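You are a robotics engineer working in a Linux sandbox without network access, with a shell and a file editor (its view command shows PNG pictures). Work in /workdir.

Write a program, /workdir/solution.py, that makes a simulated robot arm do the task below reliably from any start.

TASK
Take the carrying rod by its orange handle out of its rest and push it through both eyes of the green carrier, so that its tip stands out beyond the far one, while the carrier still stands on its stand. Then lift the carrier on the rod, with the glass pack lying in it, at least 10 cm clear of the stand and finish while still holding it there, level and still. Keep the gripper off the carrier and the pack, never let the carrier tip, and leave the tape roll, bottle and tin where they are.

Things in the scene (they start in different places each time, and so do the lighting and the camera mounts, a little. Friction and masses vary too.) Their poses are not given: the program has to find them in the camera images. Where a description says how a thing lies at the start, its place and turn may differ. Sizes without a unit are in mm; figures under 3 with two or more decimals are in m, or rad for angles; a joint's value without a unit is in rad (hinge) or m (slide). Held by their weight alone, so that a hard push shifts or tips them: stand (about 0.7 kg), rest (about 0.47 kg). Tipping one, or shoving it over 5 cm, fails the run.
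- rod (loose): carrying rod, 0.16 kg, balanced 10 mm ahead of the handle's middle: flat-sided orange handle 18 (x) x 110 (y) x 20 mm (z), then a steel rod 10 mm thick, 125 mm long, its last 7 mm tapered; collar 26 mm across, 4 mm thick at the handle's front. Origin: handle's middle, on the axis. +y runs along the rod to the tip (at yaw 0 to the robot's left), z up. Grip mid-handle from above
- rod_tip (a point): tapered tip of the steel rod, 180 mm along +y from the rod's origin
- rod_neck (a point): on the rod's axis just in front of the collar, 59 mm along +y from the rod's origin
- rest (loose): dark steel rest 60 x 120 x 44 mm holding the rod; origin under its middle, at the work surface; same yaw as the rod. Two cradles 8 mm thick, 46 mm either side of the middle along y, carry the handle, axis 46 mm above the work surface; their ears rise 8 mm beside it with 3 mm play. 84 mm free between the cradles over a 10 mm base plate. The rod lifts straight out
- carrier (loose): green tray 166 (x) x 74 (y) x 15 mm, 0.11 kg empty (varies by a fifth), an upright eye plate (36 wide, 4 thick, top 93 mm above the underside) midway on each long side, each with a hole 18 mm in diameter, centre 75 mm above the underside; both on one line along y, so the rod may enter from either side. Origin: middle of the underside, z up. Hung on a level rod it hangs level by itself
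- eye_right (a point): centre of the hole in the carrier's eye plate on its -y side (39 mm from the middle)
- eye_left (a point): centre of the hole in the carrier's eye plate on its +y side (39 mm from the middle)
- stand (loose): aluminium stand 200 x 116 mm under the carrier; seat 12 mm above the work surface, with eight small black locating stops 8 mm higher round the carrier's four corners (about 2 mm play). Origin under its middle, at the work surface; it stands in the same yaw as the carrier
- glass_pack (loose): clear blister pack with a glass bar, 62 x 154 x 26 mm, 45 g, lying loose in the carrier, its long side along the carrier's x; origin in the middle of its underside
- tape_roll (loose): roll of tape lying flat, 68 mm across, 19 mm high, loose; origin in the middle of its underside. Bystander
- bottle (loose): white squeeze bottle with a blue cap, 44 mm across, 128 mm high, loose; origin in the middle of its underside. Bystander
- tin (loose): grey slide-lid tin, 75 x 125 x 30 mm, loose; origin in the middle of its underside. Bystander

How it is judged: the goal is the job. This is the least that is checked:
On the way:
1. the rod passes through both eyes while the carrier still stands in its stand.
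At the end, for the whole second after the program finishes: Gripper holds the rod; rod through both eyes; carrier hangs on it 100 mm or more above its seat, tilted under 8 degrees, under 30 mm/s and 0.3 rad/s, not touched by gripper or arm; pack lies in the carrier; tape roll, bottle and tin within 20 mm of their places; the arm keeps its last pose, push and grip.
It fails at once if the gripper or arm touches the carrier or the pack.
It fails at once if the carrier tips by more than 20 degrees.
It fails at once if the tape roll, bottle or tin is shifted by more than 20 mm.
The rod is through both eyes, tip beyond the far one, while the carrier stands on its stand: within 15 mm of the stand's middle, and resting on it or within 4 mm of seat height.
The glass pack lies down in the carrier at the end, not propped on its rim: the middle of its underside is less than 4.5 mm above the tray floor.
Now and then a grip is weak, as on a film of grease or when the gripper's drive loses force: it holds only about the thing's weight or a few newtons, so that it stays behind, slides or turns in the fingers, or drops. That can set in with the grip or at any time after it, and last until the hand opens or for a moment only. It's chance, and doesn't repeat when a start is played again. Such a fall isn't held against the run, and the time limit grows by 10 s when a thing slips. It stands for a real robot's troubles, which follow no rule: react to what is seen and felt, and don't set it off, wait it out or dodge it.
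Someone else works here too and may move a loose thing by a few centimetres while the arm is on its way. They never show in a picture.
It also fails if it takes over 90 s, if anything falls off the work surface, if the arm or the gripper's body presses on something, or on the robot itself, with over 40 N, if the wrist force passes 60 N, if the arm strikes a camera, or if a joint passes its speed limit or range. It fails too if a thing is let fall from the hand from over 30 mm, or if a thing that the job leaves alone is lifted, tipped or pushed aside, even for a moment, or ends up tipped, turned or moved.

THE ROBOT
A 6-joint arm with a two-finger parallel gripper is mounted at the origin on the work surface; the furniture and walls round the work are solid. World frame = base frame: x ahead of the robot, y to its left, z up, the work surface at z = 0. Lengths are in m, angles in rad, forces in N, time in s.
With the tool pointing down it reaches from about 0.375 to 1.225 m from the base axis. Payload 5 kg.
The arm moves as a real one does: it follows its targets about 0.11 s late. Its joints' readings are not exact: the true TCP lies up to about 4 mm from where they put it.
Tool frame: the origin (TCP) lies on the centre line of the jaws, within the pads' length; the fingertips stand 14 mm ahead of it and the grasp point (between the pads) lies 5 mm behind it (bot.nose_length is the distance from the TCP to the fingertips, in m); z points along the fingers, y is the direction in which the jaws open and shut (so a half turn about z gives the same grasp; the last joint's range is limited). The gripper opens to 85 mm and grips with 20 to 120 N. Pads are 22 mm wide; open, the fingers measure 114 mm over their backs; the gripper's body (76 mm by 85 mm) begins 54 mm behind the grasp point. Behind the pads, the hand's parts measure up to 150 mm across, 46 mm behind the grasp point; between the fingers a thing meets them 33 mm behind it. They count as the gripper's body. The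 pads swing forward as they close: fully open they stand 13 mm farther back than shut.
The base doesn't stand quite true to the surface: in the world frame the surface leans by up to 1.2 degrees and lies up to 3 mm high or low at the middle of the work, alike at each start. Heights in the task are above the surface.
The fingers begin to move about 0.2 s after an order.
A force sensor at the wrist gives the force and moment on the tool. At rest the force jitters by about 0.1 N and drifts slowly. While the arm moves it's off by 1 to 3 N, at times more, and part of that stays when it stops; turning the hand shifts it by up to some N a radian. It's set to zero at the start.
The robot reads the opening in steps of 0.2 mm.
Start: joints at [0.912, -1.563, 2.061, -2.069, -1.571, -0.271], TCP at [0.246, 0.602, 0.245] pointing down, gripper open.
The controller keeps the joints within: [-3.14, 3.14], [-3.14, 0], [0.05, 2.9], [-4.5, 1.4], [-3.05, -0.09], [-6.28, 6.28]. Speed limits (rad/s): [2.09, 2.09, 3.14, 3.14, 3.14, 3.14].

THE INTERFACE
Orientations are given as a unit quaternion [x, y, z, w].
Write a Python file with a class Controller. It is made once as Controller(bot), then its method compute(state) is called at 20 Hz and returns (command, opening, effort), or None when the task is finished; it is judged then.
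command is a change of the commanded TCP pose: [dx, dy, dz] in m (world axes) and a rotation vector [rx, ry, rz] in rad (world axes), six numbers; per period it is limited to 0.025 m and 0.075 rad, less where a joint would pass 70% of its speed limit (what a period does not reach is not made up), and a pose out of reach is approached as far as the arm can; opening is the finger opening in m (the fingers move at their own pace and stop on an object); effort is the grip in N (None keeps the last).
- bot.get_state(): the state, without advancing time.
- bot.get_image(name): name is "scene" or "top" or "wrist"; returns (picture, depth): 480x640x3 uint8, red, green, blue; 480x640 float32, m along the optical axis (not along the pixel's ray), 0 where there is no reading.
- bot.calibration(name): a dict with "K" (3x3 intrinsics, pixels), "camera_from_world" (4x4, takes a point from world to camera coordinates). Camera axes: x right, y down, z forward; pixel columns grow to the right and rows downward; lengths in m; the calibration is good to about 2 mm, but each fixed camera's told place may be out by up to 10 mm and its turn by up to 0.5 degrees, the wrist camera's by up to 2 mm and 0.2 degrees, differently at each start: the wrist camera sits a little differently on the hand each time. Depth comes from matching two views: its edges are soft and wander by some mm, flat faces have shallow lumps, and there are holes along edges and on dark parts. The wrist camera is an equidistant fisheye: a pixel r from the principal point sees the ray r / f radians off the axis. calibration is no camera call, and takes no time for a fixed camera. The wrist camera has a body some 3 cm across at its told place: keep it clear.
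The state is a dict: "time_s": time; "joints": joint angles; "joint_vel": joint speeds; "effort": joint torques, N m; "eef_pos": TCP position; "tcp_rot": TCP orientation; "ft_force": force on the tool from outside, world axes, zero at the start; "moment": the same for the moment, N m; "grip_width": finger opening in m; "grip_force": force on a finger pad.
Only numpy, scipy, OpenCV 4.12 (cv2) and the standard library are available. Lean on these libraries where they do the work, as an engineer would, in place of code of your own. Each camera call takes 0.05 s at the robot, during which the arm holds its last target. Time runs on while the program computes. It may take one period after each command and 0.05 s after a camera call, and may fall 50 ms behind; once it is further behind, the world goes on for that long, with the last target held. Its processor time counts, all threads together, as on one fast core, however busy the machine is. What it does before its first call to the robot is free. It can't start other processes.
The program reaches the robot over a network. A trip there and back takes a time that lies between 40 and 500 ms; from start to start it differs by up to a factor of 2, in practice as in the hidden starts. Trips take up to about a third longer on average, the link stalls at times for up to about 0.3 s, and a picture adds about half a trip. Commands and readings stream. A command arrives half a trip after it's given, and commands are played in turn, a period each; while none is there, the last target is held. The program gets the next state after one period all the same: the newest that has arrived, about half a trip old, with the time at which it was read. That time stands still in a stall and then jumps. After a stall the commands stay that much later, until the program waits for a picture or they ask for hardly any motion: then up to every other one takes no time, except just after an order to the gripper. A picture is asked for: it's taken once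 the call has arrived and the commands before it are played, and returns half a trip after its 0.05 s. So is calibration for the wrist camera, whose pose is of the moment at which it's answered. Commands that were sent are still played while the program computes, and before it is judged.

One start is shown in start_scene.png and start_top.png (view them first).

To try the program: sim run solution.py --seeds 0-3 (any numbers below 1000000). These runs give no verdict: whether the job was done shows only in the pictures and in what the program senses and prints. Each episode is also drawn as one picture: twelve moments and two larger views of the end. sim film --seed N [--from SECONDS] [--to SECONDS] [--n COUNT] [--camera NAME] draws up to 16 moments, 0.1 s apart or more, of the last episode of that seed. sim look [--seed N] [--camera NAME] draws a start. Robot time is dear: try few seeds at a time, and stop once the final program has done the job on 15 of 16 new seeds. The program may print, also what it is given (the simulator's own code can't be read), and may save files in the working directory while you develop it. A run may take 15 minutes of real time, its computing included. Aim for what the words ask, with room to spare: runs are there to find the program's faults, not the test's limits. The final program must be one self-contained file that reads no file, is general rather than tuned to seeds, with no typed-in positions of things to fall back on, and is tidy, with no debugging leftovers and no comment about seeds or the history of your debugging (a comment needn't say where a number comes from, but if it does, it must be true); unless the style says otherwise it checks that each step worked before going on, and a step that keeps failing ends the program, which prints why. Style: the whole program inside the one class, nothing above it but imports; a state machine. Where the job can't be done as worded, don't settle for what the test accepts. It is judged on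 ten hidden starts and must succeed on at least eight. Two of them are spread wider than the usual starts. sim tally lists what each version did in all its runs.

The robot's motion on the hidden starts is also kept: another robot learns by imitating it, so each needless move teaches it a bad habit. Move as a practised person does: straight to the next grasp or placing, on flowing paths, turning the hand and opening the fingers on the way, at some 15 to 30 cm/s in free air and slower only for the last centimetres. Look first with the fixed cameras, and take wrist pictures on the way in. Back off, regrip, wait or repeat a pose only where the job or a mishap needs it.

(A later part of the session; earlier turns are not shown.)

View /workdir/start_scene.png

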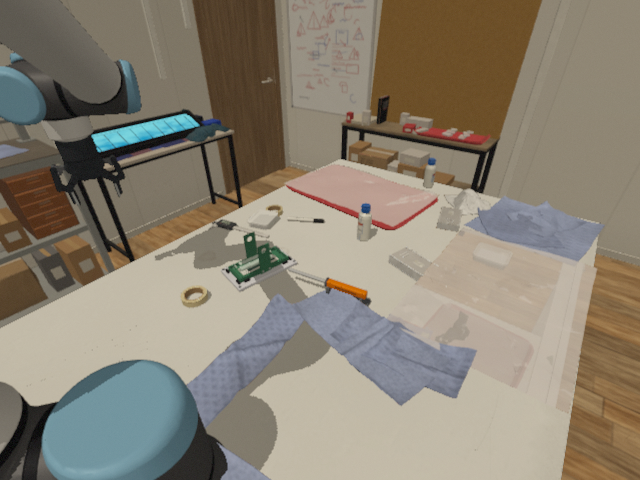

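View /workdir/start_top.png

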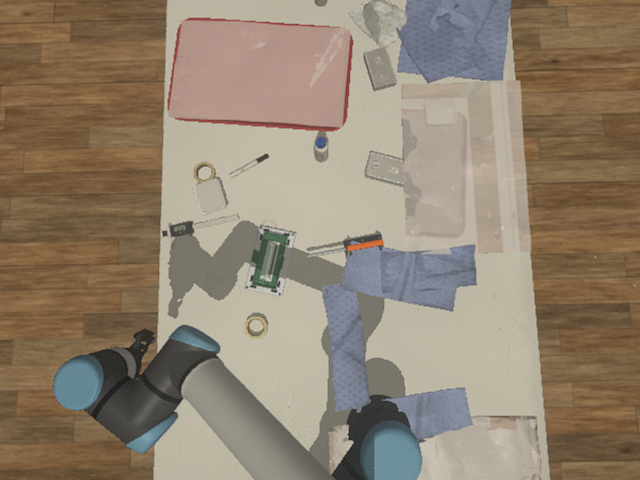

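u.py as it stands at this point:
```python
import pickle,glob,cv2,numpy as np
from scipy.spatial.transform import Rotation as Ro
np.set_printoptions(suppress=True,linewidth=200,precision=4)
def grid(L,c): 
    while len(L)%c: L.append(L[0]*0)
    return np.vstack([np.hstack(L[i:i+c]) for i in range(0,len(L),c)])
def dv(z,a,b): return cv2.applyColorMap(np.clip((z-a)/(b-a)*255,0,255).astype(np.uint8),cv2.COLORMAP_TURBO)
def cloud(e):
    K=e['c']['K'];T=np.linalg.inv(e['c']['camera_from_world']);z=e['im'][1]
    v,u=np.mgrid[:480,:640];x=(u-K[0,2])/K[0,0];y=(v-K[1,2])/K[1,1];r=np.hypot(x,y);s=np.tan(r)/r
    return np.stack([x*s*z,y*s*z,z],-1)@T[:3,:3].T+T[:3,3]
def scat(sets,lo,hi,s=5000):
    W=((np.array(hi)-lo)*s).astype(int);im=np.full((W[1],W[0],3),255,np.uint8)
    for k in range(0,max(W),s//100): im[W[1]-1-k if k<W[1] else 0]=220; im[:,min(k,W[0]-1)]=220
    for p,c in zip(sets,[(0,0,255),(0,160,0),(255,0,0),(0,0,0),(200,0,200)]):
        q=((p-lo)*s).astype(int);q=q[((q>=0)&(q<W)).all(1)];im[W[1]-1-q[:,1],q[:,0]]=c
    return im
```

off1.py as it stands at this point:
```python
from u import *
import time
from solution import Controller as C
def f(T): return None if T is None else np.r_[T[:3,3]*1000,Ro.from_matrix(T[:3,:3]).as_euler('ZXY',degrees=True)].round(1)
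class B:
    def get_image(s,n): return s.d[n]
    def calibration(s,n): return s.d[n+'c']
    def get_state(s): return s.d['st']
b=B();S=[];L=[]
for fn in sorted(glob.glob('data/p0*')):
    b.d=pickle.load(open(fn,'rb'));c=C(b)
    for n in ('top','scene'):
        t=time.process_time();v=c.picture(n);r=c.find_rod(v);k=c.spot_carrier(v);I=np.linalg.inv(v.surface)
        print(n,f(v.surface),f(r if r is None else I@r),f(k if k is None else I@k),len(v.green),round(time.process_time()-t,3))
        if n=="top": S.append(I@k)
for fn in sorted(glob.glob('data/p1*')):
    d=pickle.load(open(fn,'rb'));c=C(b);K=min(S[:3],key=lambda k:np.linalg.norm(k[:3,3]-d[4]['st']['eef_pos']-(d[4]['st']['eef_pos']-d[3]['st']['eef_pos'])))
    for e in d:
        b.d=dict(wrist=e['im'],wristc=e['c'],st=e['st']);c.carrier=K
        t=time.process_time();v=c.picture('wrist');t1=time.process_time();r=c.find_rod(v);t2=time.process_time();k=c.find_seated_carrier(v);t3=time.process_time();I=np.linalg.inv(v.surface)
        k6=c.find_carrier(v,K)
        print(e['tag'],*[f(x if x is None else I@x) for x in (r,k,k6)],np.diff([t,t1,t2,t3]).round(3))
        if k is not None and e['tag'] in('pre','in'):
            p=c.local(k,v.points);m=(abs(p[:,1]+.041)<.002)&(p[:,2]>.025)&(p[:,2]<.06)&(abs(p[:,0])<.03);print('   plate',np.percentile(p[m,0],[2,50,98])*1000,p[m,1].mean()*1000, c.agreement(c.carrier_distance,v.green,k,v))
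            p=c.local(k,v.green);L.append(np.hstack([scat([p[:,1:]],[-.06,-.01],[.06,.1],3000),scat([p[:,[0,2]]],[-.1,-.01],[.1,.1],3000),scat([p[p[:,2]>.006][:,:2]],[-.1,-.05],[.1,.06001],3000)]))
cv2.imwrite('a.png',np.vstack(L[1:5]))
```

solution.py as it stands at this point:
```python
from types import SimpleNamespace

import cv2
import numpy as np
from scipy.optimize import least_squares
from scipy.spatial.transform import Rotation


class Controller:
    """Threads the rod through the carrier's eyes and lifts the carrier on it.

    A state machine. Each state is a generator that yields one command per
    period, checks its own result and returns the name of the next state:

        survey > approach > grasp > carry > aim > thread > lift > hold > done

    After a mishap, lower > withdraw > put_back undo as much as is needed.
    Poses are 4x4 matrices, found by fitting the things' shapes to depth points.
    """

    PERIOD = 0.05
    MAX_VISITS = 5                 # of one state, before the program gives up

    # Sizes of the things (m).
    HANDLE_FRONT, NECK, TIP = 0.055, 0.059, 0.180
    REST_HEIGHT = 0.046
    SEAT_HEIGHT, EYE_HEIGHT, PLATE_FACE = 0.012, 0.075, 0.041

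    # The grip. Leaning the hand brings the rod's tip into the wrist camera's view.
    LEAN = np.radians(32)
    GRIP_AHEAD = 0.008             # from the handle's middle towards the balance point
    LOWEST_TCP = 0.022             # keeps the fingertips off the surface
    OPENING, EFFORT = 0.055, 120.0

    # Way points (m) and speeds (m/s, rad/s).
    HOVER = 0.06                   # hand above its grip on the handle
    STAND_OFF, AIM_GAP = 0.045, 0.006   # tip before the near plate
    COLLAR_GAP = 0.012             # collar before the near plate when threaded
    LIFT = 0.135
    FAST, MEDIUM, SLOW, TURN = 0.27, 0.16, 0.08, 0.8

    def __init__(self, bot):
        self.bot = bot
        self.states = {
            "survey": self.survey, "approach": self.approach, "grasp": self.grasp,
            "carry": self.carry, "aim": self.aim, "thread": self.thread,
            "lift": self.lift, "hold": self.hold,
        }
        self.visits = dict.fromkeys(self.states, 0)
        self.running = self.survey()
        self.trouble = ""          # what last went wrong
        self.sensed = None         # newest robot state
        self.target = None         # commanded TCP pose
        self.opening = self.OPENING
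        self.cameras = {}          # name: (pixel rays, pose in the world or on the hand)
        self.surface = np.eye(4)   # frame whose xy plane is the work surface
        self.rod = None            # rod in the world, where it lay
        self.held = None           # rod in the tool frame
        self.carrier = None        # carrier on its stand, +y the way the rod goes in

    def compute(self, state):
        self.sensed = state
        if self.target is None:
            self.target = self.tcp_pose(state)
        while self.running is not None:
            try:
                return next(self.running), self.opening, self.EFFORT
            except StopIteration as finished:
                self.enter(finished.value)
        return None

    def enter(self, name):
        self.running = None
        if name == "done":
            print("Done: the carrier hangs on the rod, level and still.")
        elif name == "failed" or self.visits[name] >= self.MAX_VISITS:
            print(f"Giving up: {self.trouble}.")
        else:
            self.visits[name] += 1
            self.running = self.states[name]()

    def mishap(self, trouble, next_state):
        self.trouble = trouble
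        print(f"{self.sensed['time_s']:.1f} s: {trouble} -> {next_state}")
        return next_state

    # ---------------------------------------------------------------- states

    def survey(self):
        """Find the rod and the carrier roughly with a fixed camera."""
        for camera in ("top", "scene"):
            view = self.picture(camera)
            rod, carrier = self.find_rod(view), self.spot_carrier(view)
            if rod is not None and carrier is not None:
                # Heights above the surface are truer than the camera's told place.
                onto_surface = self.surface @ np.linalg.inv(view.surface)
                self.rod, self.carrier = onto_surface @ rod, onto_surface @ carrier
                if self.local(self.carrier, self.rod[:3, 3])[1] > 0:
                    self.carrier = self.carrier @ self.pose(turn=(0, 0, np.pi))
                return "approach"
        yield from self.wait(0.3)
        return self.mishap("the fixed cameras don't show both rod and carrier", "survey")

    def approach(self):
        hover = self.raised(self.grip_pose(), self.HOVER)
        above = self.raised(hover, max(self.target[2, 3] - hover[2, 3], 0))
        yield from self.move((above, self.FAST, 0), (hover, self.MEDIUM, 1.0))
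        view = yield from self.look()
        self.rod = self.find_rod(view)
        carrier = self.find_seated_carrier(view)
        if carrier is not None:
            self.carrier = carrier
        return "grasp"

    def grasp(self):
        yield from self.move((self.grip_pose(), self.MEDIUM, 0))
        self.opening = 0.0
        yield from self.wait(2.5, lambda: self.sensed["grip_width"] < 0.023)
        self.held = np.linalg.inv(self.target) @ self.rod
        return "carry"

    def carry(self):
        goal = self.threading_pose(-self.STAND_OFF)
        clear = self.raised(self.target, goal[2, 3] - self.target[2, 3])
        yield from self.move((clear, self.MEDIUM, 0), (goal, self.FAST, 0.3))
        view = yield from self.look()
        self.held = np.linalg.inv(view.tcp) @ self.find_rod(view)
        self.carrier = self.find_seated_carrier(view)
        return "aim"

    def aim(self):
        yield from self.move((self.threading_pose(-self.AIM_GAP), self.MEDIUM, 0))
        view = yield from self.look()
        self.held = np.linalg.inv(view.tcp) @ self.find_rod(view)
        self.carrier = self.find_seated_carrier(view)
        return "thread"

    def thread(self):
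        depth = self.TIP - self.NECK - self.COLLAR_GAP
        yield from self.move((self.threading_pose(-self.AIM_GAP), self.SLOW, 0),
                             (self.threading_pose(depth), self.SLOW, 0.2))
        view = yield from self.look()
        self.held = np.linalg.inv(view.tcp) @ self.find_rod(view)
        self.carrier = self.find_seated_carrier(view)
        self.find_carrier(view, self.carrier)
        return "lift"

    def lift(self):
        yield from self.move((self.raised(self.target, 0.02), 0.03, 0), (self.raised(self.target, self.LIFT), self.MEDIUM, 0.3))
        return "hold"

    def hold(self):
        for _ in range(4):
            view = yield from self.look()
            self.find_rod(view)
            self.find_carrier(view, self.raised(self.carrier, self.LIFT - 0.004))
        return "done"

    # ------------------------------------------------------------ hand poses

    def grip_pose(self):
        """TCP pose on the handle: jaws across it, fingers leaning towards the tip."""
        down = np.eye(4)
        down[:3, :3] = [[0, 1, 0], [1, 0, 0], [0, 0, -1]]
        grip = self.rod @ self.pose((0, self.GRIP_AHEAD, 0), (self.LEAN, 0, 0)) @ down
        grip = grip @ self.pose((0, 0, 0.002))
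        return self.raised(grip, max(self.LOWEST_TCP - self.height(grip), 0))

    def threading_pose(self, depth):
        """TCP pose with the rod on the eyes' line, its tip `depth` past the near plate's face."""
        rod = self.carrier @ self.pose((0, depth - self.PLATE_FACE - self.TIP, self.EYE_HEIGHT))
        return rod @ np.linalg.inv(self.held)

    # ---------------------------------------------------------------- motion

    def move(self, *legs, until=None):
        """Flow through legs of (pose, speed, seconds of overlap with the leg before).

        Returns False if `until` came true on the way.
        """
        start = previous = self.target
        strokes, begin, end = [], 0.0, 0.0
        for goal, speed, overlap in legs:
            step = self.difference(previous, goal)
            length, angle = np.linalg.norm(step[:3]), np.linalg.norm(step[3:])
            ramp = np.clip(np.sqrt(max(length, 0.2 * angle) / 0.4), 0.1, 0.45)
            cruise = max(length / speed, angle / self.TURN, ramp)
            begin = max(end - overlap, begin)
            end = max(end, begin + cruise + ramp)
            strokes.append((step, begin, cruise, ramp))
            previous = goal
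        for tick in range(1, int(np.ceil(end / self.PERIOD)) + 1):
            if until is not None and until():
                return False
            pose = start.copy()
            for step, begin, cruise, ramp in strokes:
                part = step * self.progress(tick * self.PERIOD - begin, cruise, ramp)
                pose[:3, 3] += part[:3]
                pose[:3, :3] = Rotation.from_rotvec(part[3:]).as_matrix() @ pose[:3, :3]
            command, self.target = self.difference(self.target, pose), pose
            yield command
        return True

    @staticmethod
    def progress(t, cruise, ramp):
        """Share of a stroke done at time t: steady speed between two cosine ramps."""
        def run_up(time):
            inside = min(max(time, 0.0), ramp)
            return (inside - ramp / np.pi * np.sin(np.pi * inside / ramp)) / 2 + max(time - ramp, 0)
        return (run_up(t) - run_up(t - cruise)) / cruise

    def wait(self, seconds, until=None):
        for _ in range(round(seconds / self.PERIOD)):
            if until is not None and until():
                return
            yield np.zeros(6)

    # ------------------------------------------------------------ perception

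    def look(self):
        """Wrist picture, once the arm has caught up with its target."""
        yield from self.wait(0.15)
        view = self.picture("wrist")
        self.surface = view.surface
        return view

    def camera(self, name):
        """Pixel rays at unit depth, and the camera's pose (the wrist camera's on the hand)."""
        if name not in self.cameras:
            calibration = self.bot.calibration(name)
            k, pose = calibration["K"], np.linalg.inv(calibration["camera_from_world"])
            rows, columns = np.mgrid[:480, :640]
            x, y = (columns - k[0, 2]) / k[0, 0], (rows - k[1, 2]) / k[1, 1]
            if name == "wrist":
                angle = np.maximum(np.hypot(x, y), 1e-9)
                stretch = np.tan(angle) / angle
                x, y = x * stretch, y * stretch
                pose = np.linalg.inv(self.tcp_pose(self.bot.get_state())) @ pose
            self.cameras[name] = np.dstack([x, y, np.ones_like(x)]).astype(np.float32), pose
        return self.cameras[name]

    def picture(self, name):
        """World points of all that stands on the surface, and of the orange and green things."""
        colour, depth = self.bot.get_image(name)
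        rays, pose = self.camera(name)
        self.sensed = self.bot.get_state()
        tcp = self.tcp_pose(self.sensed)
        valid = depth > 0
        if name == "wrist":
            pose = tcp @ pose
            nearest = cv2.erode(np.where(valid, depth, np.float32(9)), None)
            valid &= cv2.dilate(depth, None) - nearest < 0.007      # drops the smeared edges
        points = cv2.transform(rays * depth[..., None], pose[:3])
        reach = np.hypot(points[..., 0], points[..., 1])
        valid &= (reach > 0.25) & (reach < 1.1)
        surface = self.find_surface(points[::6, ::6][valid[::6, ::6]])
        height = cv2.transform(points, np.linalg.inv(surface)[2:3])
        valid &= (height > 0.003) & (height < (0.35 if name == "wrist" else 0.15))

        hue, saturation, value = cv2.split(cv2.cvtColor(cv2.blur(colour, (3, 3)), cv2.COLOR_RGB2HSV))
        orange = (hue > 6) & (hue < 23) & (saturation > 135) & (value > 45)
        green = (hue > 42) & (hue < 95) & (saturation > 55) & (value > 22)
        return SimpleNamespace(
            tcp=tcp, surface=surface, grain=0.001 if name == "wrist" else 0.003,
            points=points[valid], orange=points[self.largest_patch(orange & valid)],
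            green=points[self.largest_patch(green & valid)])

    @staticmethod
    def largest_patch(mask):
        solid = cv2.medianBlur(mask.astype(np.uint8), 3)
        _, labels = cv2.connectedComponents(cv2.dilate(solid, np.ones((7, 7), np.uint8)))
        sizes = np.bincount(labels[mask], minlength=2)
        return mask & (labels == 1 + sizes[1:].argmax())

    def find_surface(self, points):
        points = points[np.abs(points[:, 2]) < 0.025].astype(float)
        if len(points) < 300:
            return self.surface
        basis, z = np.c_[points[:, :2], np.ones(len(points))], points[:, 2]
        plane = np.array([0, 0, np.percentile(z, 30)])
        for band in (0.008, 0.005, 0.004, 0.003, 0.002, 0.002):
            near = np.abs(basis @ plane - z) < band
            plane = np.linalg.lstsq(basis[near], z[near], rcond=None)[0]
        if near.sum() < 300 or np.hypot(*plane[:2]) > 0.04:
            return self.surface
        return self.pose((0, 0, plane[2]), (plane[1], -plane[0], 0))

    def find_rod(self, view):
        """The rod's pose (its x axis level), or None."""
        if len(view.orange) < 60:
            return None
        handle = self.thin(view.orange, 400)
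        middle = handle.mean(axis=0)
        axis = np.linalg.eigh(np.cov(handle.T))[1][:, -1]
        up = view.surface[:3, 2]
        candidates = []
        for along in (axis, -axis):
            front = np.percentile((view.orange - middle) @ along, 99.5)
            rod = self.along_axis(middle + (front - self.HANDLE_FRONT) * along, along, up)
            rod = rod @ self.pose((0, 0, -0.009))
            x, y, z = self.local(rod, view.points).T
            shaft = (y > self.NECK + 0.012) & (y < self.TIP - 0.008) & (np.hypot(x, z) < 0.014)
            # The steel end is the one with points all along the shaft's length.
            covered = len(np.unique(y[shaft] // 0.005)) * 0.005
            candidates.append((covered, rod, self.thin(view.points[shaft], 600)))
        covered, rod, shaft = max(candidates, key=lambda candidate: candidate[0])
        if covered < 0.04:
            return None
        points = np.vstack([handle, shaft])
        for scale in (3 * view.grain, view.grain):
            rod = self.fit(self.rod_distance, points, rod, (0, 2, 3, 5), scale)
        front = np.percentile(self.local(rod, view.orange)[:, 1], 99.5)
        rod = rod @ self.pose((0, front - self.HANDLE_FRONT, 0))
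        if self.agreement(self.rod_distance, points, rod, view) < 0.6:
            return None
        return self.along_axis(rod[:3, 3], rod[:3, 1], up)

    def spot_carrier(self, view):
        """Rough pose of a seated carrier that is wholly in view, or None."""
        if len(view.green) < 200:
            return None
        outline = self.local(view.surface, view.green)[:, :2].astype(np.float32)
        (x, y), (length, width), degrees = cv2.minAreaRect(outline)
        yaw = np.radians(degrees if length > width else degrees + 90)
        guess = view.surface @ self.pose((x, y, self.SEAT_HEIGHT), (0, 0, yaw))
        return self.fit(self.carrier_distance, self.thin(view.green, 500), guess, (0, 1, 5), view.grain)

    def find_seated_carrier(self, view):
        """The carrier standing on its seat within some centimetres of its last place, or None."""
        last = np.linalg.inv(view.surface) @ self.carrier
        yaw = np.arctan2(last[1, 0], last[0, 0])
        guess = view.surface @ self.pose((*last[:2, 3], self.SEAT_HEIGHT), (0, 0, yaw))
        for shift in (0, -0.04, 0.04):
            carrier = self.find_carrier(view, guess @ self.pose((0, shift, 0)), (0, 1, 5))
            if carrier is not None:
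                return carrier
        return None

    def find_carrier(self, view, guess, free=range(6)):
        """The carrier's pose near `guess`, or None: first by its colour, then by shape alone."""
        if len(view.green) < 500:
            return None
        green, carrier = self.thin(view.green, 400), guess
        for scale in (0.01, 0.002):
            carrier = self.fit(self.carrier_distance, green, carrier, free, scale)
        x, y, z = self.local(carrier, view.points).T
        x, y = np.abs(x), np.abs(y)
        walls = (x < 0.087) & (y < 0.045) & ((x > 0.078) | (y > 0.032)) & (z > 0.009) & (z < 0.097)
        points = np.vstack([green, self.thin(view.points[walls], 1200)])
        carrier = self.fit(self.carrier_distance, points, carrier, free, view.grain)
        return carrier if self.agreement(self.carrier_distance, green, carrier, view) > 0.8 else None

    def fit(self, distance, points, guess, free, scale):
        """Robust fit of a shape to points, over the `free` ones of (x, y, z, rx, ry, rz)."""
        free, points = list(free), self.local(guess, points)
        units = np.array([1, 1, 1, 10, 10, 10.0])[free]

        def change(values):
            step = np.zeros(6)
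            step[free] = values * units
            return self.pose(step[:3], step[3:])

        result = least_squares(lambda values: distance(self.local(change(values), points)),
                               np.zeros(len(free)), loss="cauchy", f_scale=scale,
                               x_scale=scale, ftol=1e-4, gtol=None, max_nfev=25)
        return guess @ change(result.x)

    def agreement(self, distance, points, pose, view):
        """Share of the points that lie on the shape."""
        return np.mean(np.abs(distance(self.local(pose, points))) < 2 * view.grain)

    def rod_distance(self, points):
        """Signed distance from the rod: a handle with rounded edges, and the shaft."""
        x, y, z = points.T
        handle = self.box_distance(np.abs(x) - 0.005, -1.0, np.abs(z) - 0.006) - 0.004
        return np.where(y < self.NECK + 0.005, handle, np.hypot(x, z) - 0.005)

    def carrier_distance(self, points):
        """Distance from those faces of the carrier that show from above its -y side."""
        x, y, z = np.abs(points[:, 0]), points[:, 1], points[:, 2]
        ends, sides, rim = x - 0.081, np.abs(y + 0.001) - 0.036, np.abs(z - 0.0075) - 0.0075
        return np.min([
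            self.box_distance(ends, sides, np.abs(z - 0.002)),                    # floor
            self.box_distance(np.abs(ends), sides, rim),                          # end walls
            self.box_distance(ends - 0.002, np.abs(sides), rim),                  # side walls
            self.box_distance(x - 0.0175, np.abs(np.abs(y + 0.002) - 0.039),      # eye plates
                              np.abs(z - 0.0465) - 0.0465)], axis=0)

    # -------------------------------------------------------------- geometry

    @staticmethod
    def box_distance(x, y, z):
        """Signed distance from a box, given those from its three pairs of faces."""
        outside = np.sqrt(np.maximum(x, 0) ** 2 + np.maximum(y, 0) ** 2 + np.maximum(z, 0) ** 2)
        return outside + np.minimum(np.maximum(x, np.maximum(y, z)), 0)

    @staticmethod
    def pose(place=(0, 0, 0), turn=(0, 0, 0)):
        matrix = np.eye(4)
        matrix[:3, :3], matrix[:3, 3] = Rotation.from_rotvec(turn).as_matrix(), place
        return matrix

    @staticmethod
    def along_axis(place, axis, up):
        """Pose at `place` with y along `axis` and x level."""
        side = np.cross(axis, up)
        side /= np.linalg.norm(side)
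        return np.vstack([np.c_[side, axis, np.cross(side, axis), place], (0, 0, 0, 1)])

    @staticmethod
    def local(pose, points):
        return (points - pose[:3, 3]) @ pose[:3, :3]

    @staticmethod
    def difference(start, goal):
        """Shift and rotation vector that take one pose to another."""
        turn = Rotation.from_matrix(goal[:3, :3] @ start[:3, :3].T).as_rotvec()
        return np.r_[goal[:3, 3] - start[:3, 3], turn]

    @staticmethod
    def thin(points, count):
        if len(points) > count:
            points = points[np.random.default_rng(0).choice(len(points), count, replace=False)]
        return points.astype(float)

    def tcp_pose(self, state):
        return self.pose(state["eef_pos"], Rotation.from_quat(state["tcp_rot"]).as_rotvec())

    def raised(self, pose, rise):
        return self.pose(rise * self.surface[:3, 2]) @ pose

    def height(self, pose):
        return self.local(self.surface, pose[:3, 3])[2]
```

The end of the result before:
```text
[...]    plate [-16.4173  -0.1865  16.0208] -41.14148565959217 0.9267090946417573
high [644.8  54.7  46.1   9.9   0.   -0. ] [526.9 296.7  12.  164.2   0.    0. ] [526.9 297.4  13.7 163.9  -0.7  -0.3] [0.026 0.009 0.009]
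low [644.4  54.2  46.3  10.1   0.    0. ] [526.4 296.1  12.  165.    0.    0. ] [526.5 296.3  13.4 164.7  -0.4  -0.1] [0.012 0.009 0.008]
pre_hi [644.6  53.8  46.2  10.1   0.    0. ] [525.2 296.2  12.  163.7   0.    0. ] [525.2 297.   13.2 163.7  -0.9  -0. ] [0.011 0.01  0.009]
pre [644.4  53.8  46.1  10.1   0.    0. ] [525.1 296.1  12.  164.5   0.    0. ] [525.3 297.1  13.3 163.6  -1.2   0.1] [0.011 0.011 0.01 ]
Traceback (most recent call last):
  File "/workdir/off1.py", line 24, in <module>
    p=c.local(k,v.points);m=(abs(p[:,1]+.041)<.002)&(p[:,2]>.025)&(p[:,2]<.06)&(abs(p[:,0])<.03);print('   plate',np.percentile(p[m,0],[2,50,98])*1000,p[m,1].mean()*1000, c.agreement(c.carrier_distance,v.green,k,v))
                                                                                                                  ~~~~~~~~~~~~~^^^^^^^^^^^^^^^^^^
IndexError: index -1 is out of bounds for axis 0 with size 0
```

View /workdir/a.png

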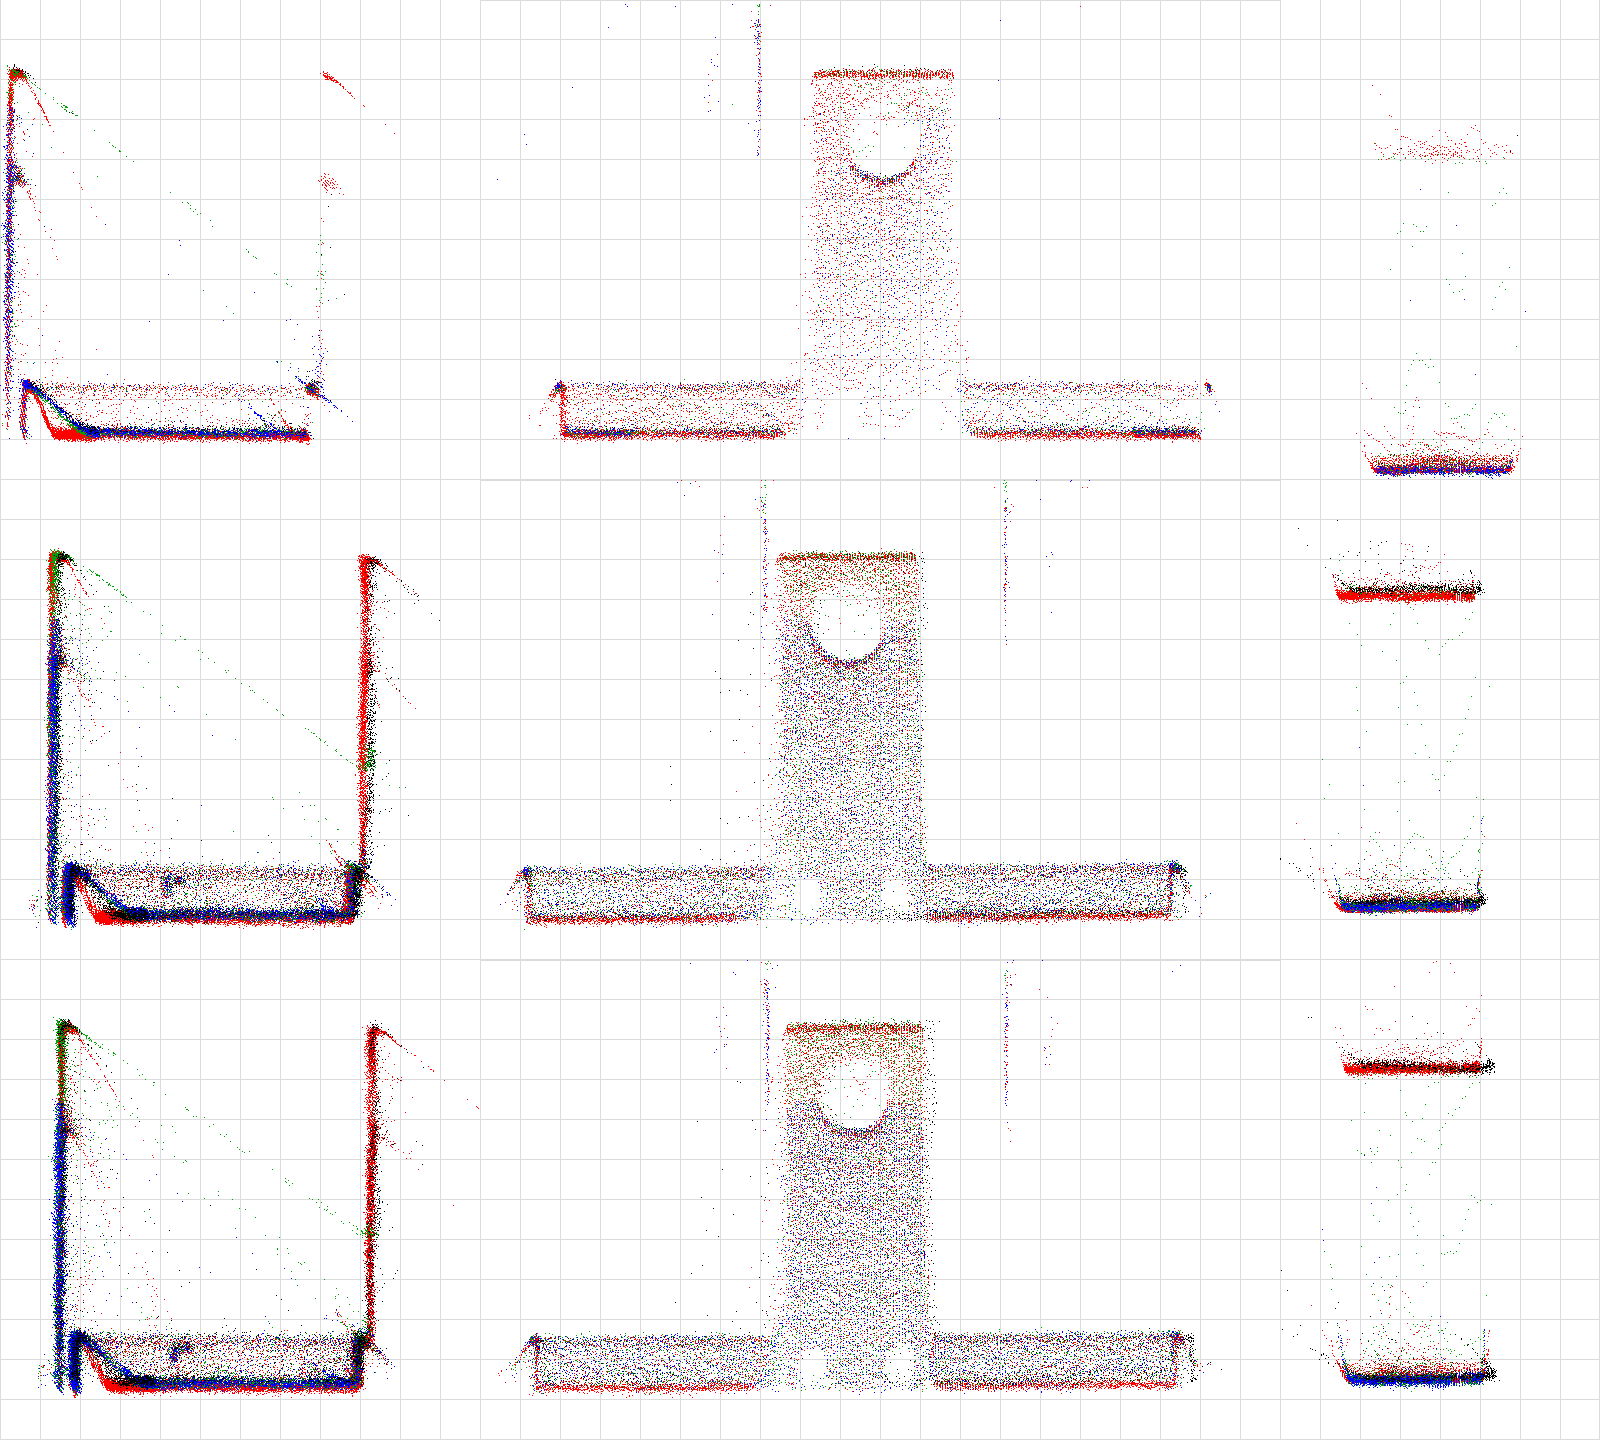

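```bash
cd /workdir; sed -i 's/np.abs(z - 0.002)), /np.abs(z - 0.003)), /' solution.py; sed -i 's/^    for e in d:/    K=K if K[1,1]>0 else K@C.pose(turn=(0,0,np.pi))\n    for e in d:/' off1.py; OMP_NUM_THREADS=1 OPENBLAS_NUM_THREADS=1 python3 off1.py | tail -21
```

View /workdir/a.png

```text
high [500.4 -14.   46.1  -2.1  -0.   -0. ] None None [0.024 0.009 0.   ]
low [499.7 -14.1  46.1  -2.    0.   -0. ] [548.7 325.6  12.   18.4   0.    0. ] [548.7 325.5  12.2  18.3  -0.2   0.1] [0.012 0.01  0.009]
pre_hi None [550.  325.2  12.   18.1   0.    0. ] [549.9 325.3  12.7  18.1   0.1   0.4] [0.011 0.    0.009]
pre None [549.3 324.8  12.   18.2   0.    0. ] [549.3 324.9  12.3  18.1   0.1   0. ] [0.011 0.    0.009]
   plate [-15.949    0.1288  16.0111] -41.00543293915199 0.9886943836615609
in None [549.5 324.8  12.   18.3   0.    0. ] [549.7 324.7  12.4  18.2  -0.3   0. ] [0.012 0.    0.009]
   plate [-16.3681  -0.1373  16.07  ] -41.143408765165034 0.9724902484089509
high [644.8  54.7  46.1   9.9   0.   -0. ] [527.8 300.2  12.  -16.5   0.    0. ] [527.7 299.8  12.6 -16.5  -0.5   0.2] [0.021 0.009 0.008]
low [644.4  54.2  46.3  10.1   0.    0. ] [527.6 299.7  12.  -16.3   0.    0. ] [527.5 299.6  12.4 -16.4  -0.2   0. ] [0.011 0.008 0.008]
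pre_hi [644.6  53.8  46.2  10.1   0.    0. ] [526.  299.8  12.  -16.4   0.    0. ] [526.1 299.7  12.3 -16.5  -0.1   0.1] [0.012 0.01  0.009]
pre [644.4  53.8  46.1  10.1   0.    0. ] [526.  299.8  12.  -16.4   0.    0. ] [526.1 299.7  12.3 -16.4   0.   -0. ] [0.012 0.011 0.008]
   plate [-16.0731  -0.7383  15.6345] -41.05092650711352 0.9587939698492463
in None [525.1 299.2  12.  -16.3   0.    0. ] [525.1 298.9  12.5 -16.3  -0.3  -0. ] [0.012 0.004 0.007]
   plate [-16.0523  -0.3611  16.1222] -41.13749690592797 0.95781317262161
high [662.3   3.   45.9  15.5   0.    0. ] [531.5 265.7  12.  -19.4   0.    0. ] [531.4 265.4  12.3 -19.3  -0.4   0. ] [0.021 0.01  0.009]
low [661.8   2.7  45.9  15.4  -0.   -0. ] [531.6 265.5  12.  -19.5   0.    0. ] [531.6 265.3  12.3 -19.4  -0.4   0.1] [0.012 0.009 0.008]
pre_hi [660.9   3.5  45.8  15.6  -0.   -0. ] [529.5 266.2  12.  -19.4   0.    0. ] [529.4 266.2  12.4 -19.3  -0.    0. ] [0.012 0.012 0.01 ]
pre [660.8   3.4  45.8  15.5   0.    0. ] [529.2 266.2  12.  -19.2   0.    0. ] [529.1 266.2  12.4 -19.2  -0.1   0.1] [0.011 0.011 0.011]
   plate [-16.1688  -0.7718  15.3185] -40.971842478303856 0.9445052939028843
in None [528.6 266.3  12.  -19.    0.    0. ] [528.5 266.2  12.3 -19.1  -0.2   0.1] [0.011 0.004 0.009]
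   plate [-15.9222   0.0411  16.0493] -40.817994618566296 0.9521767201623317
```

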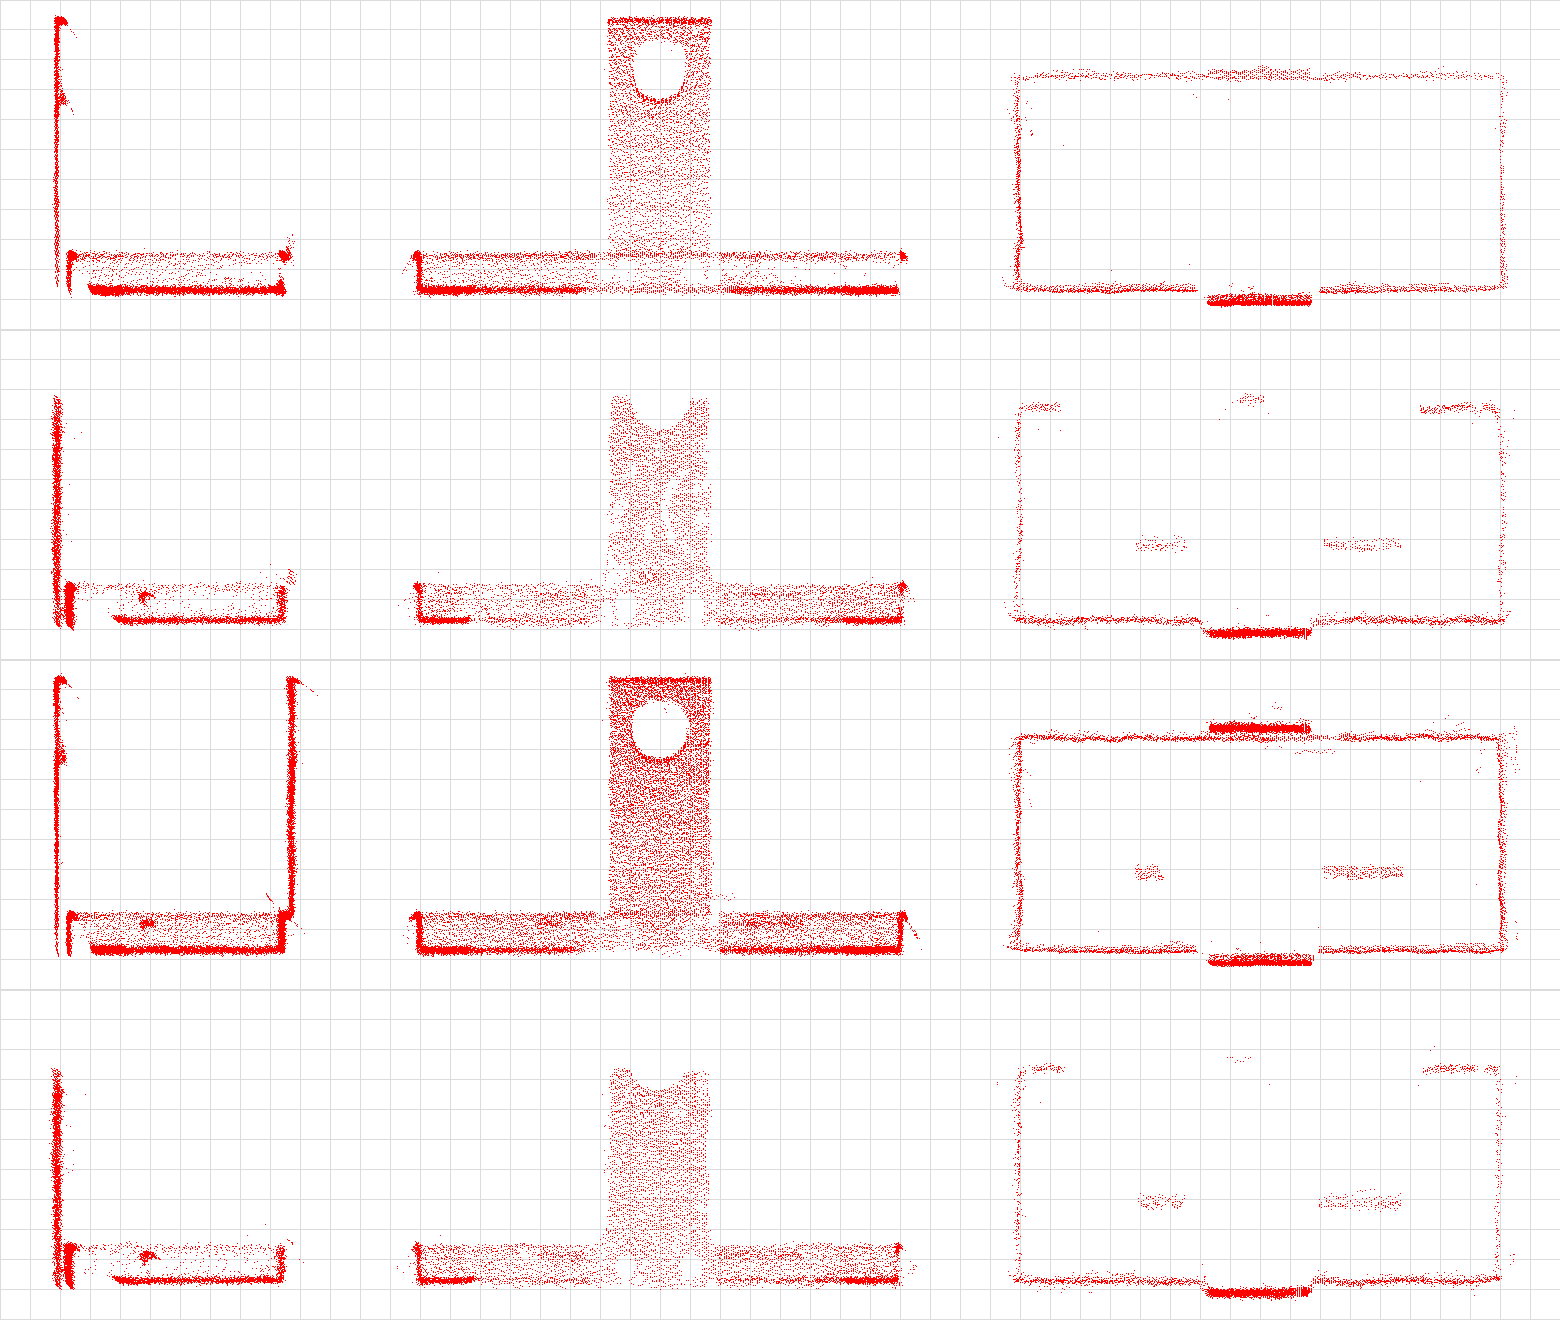

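```bash
cd /workdir; python3 - <<'E'
s=open('solution.py').read()
a=s.index('            points=points[valid], orange=');b=s.index('    def find_surface')
s=s[:a]+'''            points=points[valid], orange=self.main_cluster(points, orange, valid, 0.11),
            green=self.main_cluster(points, green, valid, 0.17))

    @staticmethod
    def main_cluster(points, coloured, valid, radius):
        """The coloured points within `radius` of the colour's largest patch."""
        mask = cv2.medianBlur(coloured.astype(np.uint8), 3) & valid
        labels = cv2.connectedComponents(mask)[1][mask > 0]
        points = points[mask > 0]
        if len(points) == 0:
            return points
        middle = np.median(points[labels == np.bincount(labels).argmax()], axis=0)
        return points[np.linalg.norm(points - middle, axis=1) < radius]

'''+s[b:]
open('solution.py','w').write(s)
E
cat > wrap.txt <<'E'


import pickle, time, traceback
Base = Controller
def f(T): return None if T is None else np.r_[T[:3,3]*1000,Rotation.from_matrix(T[:3,:3]).as_euler('ZXY',degrees=True)].round(1).tolist()
class Bot:
    def __init__(s,b): s.b=b; s.ims=[]; s.cal={}
    def get_image(s,n):
        r=s.b.get_image(n); s.ims.append((n,r,s.b.get_state())); return r
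    def calibration(s,n):
        r=s.b.calibration(n); s.cal[n]=(r,s.b.get_state()); return r
    def get_state(s): return s.b.get_state()
class Controller(Base):
    def __init__(s,bot):
        super().__init__(Bot(bot)); s.log=[]; s.name='survey'; s.id=time.time_ns()//1000%10**10; print('id',s.id)
    def enter(s,n):
        print('%.2f == %s'%(s.sensed['time_s'],n)); s.name=n; super().enter(n)
    def find_rod(s,v,*a):
        r=super().find_rod(v,*a)
        print('    rod',None if r is None else (f(np.linalg.inv(v.surface)@r),'tcp in rod',f(np.linalg.inv(r)@v.tcp@np.array([[0,1,0,0],[1,0,0,0],[0,0,-1,0],[0,0,0,1.]]))),'lag %.1f'%(1000*np.linalg.norm(v.tcp[:3,3]-s.target[:3,3]))); s.r=r; return r
    def find_carrier(s,v,*a):
        r=super().find_carrier(v,*a)
        print('    car',None if r is None else (f(np.linalg.inv(v.surface)@r),'rod in car',None if s.r is None else f(np.linalg.inv(r)@s.r)),len(v.green)); return r
    def compute(s,st):
        try: o=super().compute(st)
        except Exception: print(traceback.format_exc()); o=None
        s.log.append((s.name,st,s.target))
        if o is None or len(s.log)%10==0:
            with open('/workdir/data/r_%d.pkl'%s.id,'ab') as h: pickle.dump((s.log,s.bot.ims,s.bot.cal),h)
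            s.log=[]; s.bot.ims=[]
        return o
E
cat >> u.py <<'E'
def load(i):
    L=[];I=[];h=open(glob.glob('data/r_*%s.pkl'%i)[0],'rb')
    while 1:
        try: a,b,c=pickle.load(h)
        except EOFError: return L,I,c
        L+=a;I+=b
E
cat > lg.py <<'E'
from u import *
import sys
L,I,c=load(sys.argv[1]);t0,t1,k=float(sys.argv[2]),float(sys.argv[3]),int(sys.argv[4])
for n,s,T in L[::k]:
    if t0<=s['time_s']<=t1: print('%-8s %.2f'%(n,s['time_s']),(s['eef_pos']*1000).round(1),'%.1f'%(T[2,3]*1000),s['ft_force'].round(2),Ro.from_quat(s['tcp_rot']).inv().apply(s['moment']).round(3),'%.1f %.1f'%(s['grip_width']*1000,s['grip_force']))
cv2.imwrite('a.png',grid([i[1][0][...,::-1] for i in I if t0<=i[2]['time_s']<=t1][:9],3))
E
cat solution.py wrap.txt > dev.py; time sim run dev.py --seeds 0-3
```

```text
seed 0: ran (19.93 s, 0.05 s of it while the program computed)
  peaks (forces smoothed over 0.04 s; joint_speed as a share of its limit): {'wrist_N': 6.64, 'joint_speed': 0.3}
  printed:
    id 8196264668
        rod ([665.8, 1.6, 44.5, 14.7, -2.9, 0.0], 'tcp in rod', [-253.8, 673.1, 232.6, -37.0, 3.0, 2.2]) lag 0.0
    0.42 == approach
        rod ([661.8, 2.6, 45.8, 15.3, 0.0, 0.0], 'tcp in rod', [3.8, 6.1, 54.9, -0.6, 29.6, 0.1]) lag 0.0
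        car ([531.6, 265.4, 12.0, -19.5, 0.0, 0.0], 'rod in car', [210.6, -204.1, 33.8, 34.9, 0.0, 0.0]) 4085
    5.09 == grasp
    6.88 == carry
        rod ([444.2, 14.1, 86.4, -19.4, -0.1, 0.0], 'tcp in rod', [-1.7, 9.2, -1.4, -0.2, 32.0, 0.1]) lag 0.1
        car ([529.2, 265.9, 12.0, -19.2, 0.0, 0.0], 'rod in car', [2.5, -265.8, 74.4, -0.2, -0.1, -0.0]) 5703
    9.32 == aim
        rod ([454.3, 51.5, 87.1, -19.3, 0.0, 0.0], 'tcp in rod', [-1.5, 9.3, -1.4, -0.1, 32.0, 0.1]) lag 0.1
        car ([528.5, 266.8, 12.0, -19.1, 0.0, 0.0], 'rod in car', [0.4, -227.6, 75.1, -0.1, 0.0, 0.0]) 7954
    10.76 == thread
        rod ([491.3, 161.0, 87.6, -19.1, 0.1, -0.0], 'tcp in rod', [-1.3, 9.2, -1.4, -0.0, 32.0, -0.0]) lag 0.1
        car ([528.3, 266.5, 12.0, -19.1, 0.0, 0.0], 'rod in car', [-0.4, -111.8, 75.6, -0.1, 0.1, 0.0]) 18029
        car ([528.3, 266.2, 12.2, -19.0, -0.3, 0.0], 'rod in car', [-0.7, -111.9, 74.8, -0.1, 0.5, -0.0]) 18029
    13.45 == lift
    15.23 == hold
        rod ([491.5, 161.2, 222.0, -19.2, 0.0, -0.0], 'tcp in rod', [-1.6, 9.0, -1.4, -0.0, 32.1, -0.0]) lag 0.3
        car ([528.2, 266.0, 143.4, -19.1, -0.4, 0.4], 'rod in car', [-0.9, -111.6, 77.8, -0.1, 0.4, -0.4]) 16435
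        rod ([491.4, 161.2, 222.1, -19.3, -0.0, -0.0], 'tcp in rod', [-1.3, 9.0, -1.4, 0.1, 32.1, 0.0]) lag 0.3
        car ([528.1, 265.9, 143.5, -18.9, -0.5, 0.5], 'rod in car', [-1.4, -111.6, 77.6, -0.4, 0.5, -0.5]) 16480
        rod ([491.5, 161.0, 222.1, -19.2, -0.0, 0.0], 'tcp in rod', [-1.5, 9.2, -1.4, -0.0, 32.1, 0.0]) lag 0.3
        car ([528.6, 265.8, 143.5, -19.1, -0.4, 0.4], 'rod in car', [-1.3, -111.8, 77.7, -0.1, 0.4, -0.4]) 16511
        rod ([491.7, 160.9, 222.1, -19.0, -0.0, 0.0], 'tcp in rod', [-1.8, 9.2, -1.5, -0.2, 32.1, 0.0]) lag 0.3
        car ([528.5, 265.7, 143.4, -19.1, -0.6, 0.4], 'rod in car', [-1.1, -111.9, 77.6, 0.0, 0.5, -0.4]) 16559
    18.38 == done
    Done: the carrier hangs on the rod, level and still.
seed 1: ran (16.77 s, 0.06 s of it while the program computed)
  peaks (forces smoothed over 0.04 s; joint_speed as a share of its limit): {'wrist_N': 8.79, 'joint_speed': 0.39}
  printed:
    id 8196230792
        rod ([491.8, -3.3, 45.4, -3.6, -1.1, 0.0], 'tcp in rod', [-282.5, 582.4, 217.4, -18.6, 1.4, 0.7]) lag 0.0
    0.27 == approach
        rod ([500.0, -14.2, 46.1, -1.9, 0.0, 0.0], 'tcp in rod', [-7.6, 18.8, 57.5, -1.9, 31.4, 0.5]) lag 0.0
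        car ([548.5, 325.2, 12.0, 18.1, 0.0, 0.0], 'rod in car', [-151.6, -307.6, 34.1, -20.1, 0.0, -0.0]) 725
    4.22 == grasp
    5.78 == carry
        rod ([630.9, 71.6, 87.7, 18.2, -0.0, 0.0], 'tcp in rod', [0.3, 9.8, -1.8, -0.0, 32.0, -0.1]) lag 0.1
        car ([549.5, 324.9, 12.0, 18.2, 0.0, 0.0], 'rod in car', [-1.6, -266.1, 75.7, 0.0, -0.0, -0.0]) 3421
    7.77 == aim
        rod ([620.0, 109.1, 87.0, 18.1, 0.0, 0.0], 'tcp in rod', [0.5, 9.9, -1.8, 0.1, 32.0, -0.1]) lag 0.1
        car ([549.3, 325.0, 12.0, 18.2, 0.0, 0.0], 'rod in car', [-0.3, -227.1, 75.0, -0.1, 0.0, -0.0]) 3636
    8.95 == thread
        rod ([584.0, 219.3, 87.4, 18.2, 0.0, 0.0], 'tcp in rod', [0.4, 9.2, -1.7, 0.1, 31.9, -0.1]) lag 0.1
        car ([549.6, 325.0, 12.0, 18.1, 0.0, 0.0], 'rod in car', [-0.1, -111.2, 75.4, 0.1, 0.0, -0.0]) 11701
        car ([549.5, 324.9, 12.3, 18.0, -0.1, -0.0], 'rod in car', [0.3, -111.3, 74.8, 0.2, 0.2, 0.0]) 11701
    11.40 == lift
    13.17 == hold
        rod ([584.1, 219.4, 222.3, 18.4, -0.1, 0.0], 'tcp in rod', [0.2, 9.1, -1.7, -0.1, 32.1, -0.1]) lag 0.3
        car ([549.5, 324.4, 143.3, 18.1, -0.4, 0.1], 'rod in car', [0.2, -111.1, 78.3, 0.4, 0.3, -0.1]) 10562
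        rod ([583.8, 219.3, 222.5, 18.2, -0.1, 0.0], 'tcp in rod', [0.5, 9.0, -1.8, 0.1, 32.1, -0.1]) lag 0.3
        car ([549.3, 324.3, 143.4, 18.1, -0.4, 0.2], 'rod in car', [-0.2, -111.0, 78.4, 0.1, 0.3, -0.2]) 10605
        rod ([583.9, 219.5, 222.5, 18.4, -0.1, 0.0], 'tcp in rod', [0.4, 8.8, -1.7, -0.1, 32.0, -0.1]) lag 0.3
        car ([549.3, 324.4, 143.4, 18.1, -0.4, 0.2], 'rod in car', [-0.0, -110.9, 78.3, 0.2, 0.3, -0.2]) 10597
        rod ([584.2, 219.5, 222.6, 18.5, -0.1, 0.0], 'tcp in rod', [0.1, 9.0, -1.8, -0.2, 32.1, -0.1]) lag 0.3
        car ([549.3, 324.3, 143.4, 18.1, -0.4, 0.2], 'rod in car', [0.3, -111.0, 78.4, 0.4, 0.3, -0.2]) 10577
    15.35 == done
    Done: the carrier hangs on the rod, level and still.
seed 2: ran (18.91 s, 0.06 s of it while the program computed)
  peaks (forces smoothed over 0.04 s; joint_speed as a share of its limit): {'wrist_N': 6.55, 'joint_speed': 0.3}
  printed:
    id 8196193473
        rod ([650.5, 55.0, 45.0, 10.8, -2.4, 0.0], 'tcp in rod', [-294.1, 601.2, 222.1, -33.1, 2.5, 1.9]) lag 0.0
    0.38 == approach
        rod ([644.6, 54.1, 46.2, 10.1, 0.1, -0.0], 'tcp in rod', [6.3, 8.0, 58.3, 0.6, 30.1, 0.3]) lag 0.0
        car ([527.8, 299.4, 12.0, -16.6, 0.0, 0.0], 'rod in car', [182.0, -201.6, 34.2, 26.7, 0.1, 0.0]) 5366
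    4.90 == grasp
    6.56 == carry
        rod ([453.1, 43.8, 86.2, -16.7, -0.0, 0.0], 'tcp in rod', [-1.5, 9.4, -1.8, 0.0, 32.0, 0.1]) lag 0.1
        car ([526.2, 299.8, 12.0, -16.3, 0.0, 0.0], 'rod in car', [1.7, -266.3, 74.2, -0.4, -0.0, 0.0]) 5489
    8.77 == aim
        rod ([462.2, 82.1, 87.1, -16.4, 0.0, 0.0], 'tcp in rod', [-1.4, 9.3, -1.7, 0.1, 32.0, 0.1]) lag 0.1
        car ([526.1, 299.8, 12.0, -16.6, 0.0, 0.0], 'rod in car', [1.1, -226.9, 75.1, 0.3, 0.0, -0.0]) 7472
    10.18 == thread
        rod ([493.4, 192.6, 87.7, -17.0, 0.1, 0.0], 'tcp in rod', [-1.0, 9.2, -1.7, 0.5, 32.0, 0.0]) lag 0.1
        car ([525.0, 299.4, 12.0, -16.3, 0.0, 0.0], 'rod in car', [-0.3, -111.3, 75.7, -0.7, 0.1, 0.0]) 17773
        car ([525.0, 299.1, 12.5, -16.2, -0.3, -0.0], 'rod in car', [-0.5, -111.4, 74.6, -0.8, 0.4, 0.0]) 17773
    12.80 == lift
    14.57 == hold
        rod ([493.8, 192.4, 223.0, -16.6, -0.1, 0.0], 'tcp in rod', [-1.5, 9.3, -1.8, 0.1, 32.1, 0.0]) lag 0.4
        car ([525.9, 298.5, 143.8, -16.3, -0.5, -0.7], 'rod in car', [-0.2, -111.5, 78.3, -0.4, 0.4, 0.7]) 16066
        rod ([493.6, 192.5, 223.0, -16.7, -0.1, 0.0], 'tcp in rod', [-1.2, 9.3, -1.7, 0.2, 32.2, 0.0]) lag 0.4
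        car ([525.7, 298.5, 143.8, -16.2, -0.5, -0.6], 'rod in car', [-0.3, -111.5, 78.3, -0.5, 0.4, 0.6]) 16328
        rod ([493.4, 192.5, 223.1, -16.9, -0.1, 0.0], 'tcp in rod', [-1.1, 9.3, -1.8, 0.4, 32.2, 0.0]) lag 0.4
        car ([526.0, 298.4, 143.9, -16.2, -0.5, -0.6], 'rod in car', [-0.8, -111.4, 78.3, -0.7, 0.4, 0.6]) 16073
        rod ([493.5, 192.5, 223.0, -16.8, -0.0, 0.0], 'tcp in rod', [-1.2, 9.3, -1.7, 0.3, 32.1, 0.0]) lag 0.4
        car ([525.7, 298.4, 143.9, -16.3, -0.5, -0.7], 'rod in car', [-0.3, -111.4, 78.1, -0.6, 0.5, 0.7]) 16095
    17.45 == done
    Done: the carrier hangs on the rod, level and still.
seed 3: ran (17.26 s, 0.05 s of it while the program computed)
  peaks (forces smoothed over 0.04 s; joint_speed as a share of its limit): {'wrist_N': 6.43, 'joint_speed': 0.3}
  printed:
    id 8196258433
        rod ([667.7, 2.4, 46.6, 9.1, -2.1, 0.0], 'tcp in rod', [-322.6, 645.4, 230.8, -31.3, 2.8, 1.6]) lag 0.0
    0.29 == approach
        rod ([667.0, 12.2, 46.1, 10.1, -0.0, 0.0], 'tcp in rod', [-0.6, -1.9, 57.0, -1.2, 30.5, 0.2]) lag 0.0
        car ([587.6, 285.0, 12.0, 3.5, 0.0, 0.0], 'rod in car', [62.6, -277.2, 34.1, 6.6, -0.0, -0.0]) 4628
    4.63 == grasp
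    6.18 == carry
        rod ([604.9, 19.8, 86.6, 3.6, 0.0, 0.0], 'tcp in rod', [-1.1, 8.9, -1.6, -0.1, 32.0, 0.0]) lag 0.1
        car ([587.4, 284.9, 12.0, 3.5, 0.0, 0.0], 'rod in car', [1.2, -265.7, 74.6, 0.1, 0.0, -0.0]) 5682
    7.88 == aim
        rod ([601.2, 58.3, 87.1, 3.5, 0.0, -0.0], 'tcp in rod', [-1.2, 8.9, -1.6, -0.1, 32.0, 0.0]) lag 0.1
        car ([587.4, 285.1, 12.0, 3.5, 0.0, 0.0], 'rod in car', [0.0, -227.2, 75.1, 0.1, 0.0, -0.0]) 7921
    9.20 == thread
        rod ([594.0, 173.4, 87.5, 3.4, 0.0, 0.0], 'tcp in rod', [-1.1, 8.8, -1.5, -0.1, 32.0, -0.1]) lag 0.1
        car ([586.9, 285.0, 12.0, 3.4, 0.0, 0.0], 'rod in car', [0.5, -111.8, 75.5, 0.1, 0.0, -0.0]) 17984
        car ([587.0, 284.8, 12.4, 3.5, -0.2, 0.1], 'rod in car', [0.1, -111.9, 74.7, -0.1, 0.2, -0.1]) 17984
    11.62 == lift
    13.43 == hold
        rod ([593.9, 173.0, 222.4, 3.5, -0.1, -0.0], 'tcp in rod', [-1.1, 9.1, -1.5, -0.1, 32.1, -0.1]) lag 0.3
        car ([586.5, 284.2, 143.3, 3.5, -0.5, 0.1], 'rod in car', [0.6, -112.1, 78.1, 0.0, 0.4, -0.1]) 16568
        rod ([593.9, 172.9, 222.4, 3.5, -0.1, -0.0], 'tcp in rod', [-1.1, 9.3, -1.5, -0.1, 32.1, -0.0]) lag 0.3
        car ([587.2, 284.3, 143.5, 3.4, -0.4, 0.1], 'rod in car', [-0.0, -112.2, 78.2, 0.1, 0.3, -0.1]) 16620
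        rod ([593.7, 173.1, 222.3, 3.3, -0.0, -0.0], 'tcp in rod', [-0.9, 9.0, -1.5, 0.1, 32.0, -0.0]) lag 0.3
        car ([587.3, 284.4, 143.4, 3.5, -0.3, 0.1], 'rod in car', [-0.5, -112.0, 78.3, -0.2, 0.3, -0.1]) 16445
        rod ([593.8, 172.9, 222.5, 3.4, -0.1, -0.0], 'tcp in rod', [-1.0, 9.2, -1.6, -0.0, 32.2, -0.0]) lag 0.3
        car ([587.3, 284.3, 143.5, 3.6, -0.4, 0.0], 'rod in car', [-0.6, -112.1, 78.3, -0.2, 0.3, -0.0]) 16576
    15.82 == done
    Done: the carrier hangs on the rod, level and still.
seed 0 drawn, picture: /workdir/pics/film_15_0.png
seed 1 drawn, picture: /workdir/pics/film_15_1.png
seed 2 drawn, picture: /workdir/pics/film_15_2.png
seed 3 drawn, picture: /workdir/pics/film_15_3.png
4 run

real	0m32.136s
user	0m0.012s
sys	0m0.012s
```

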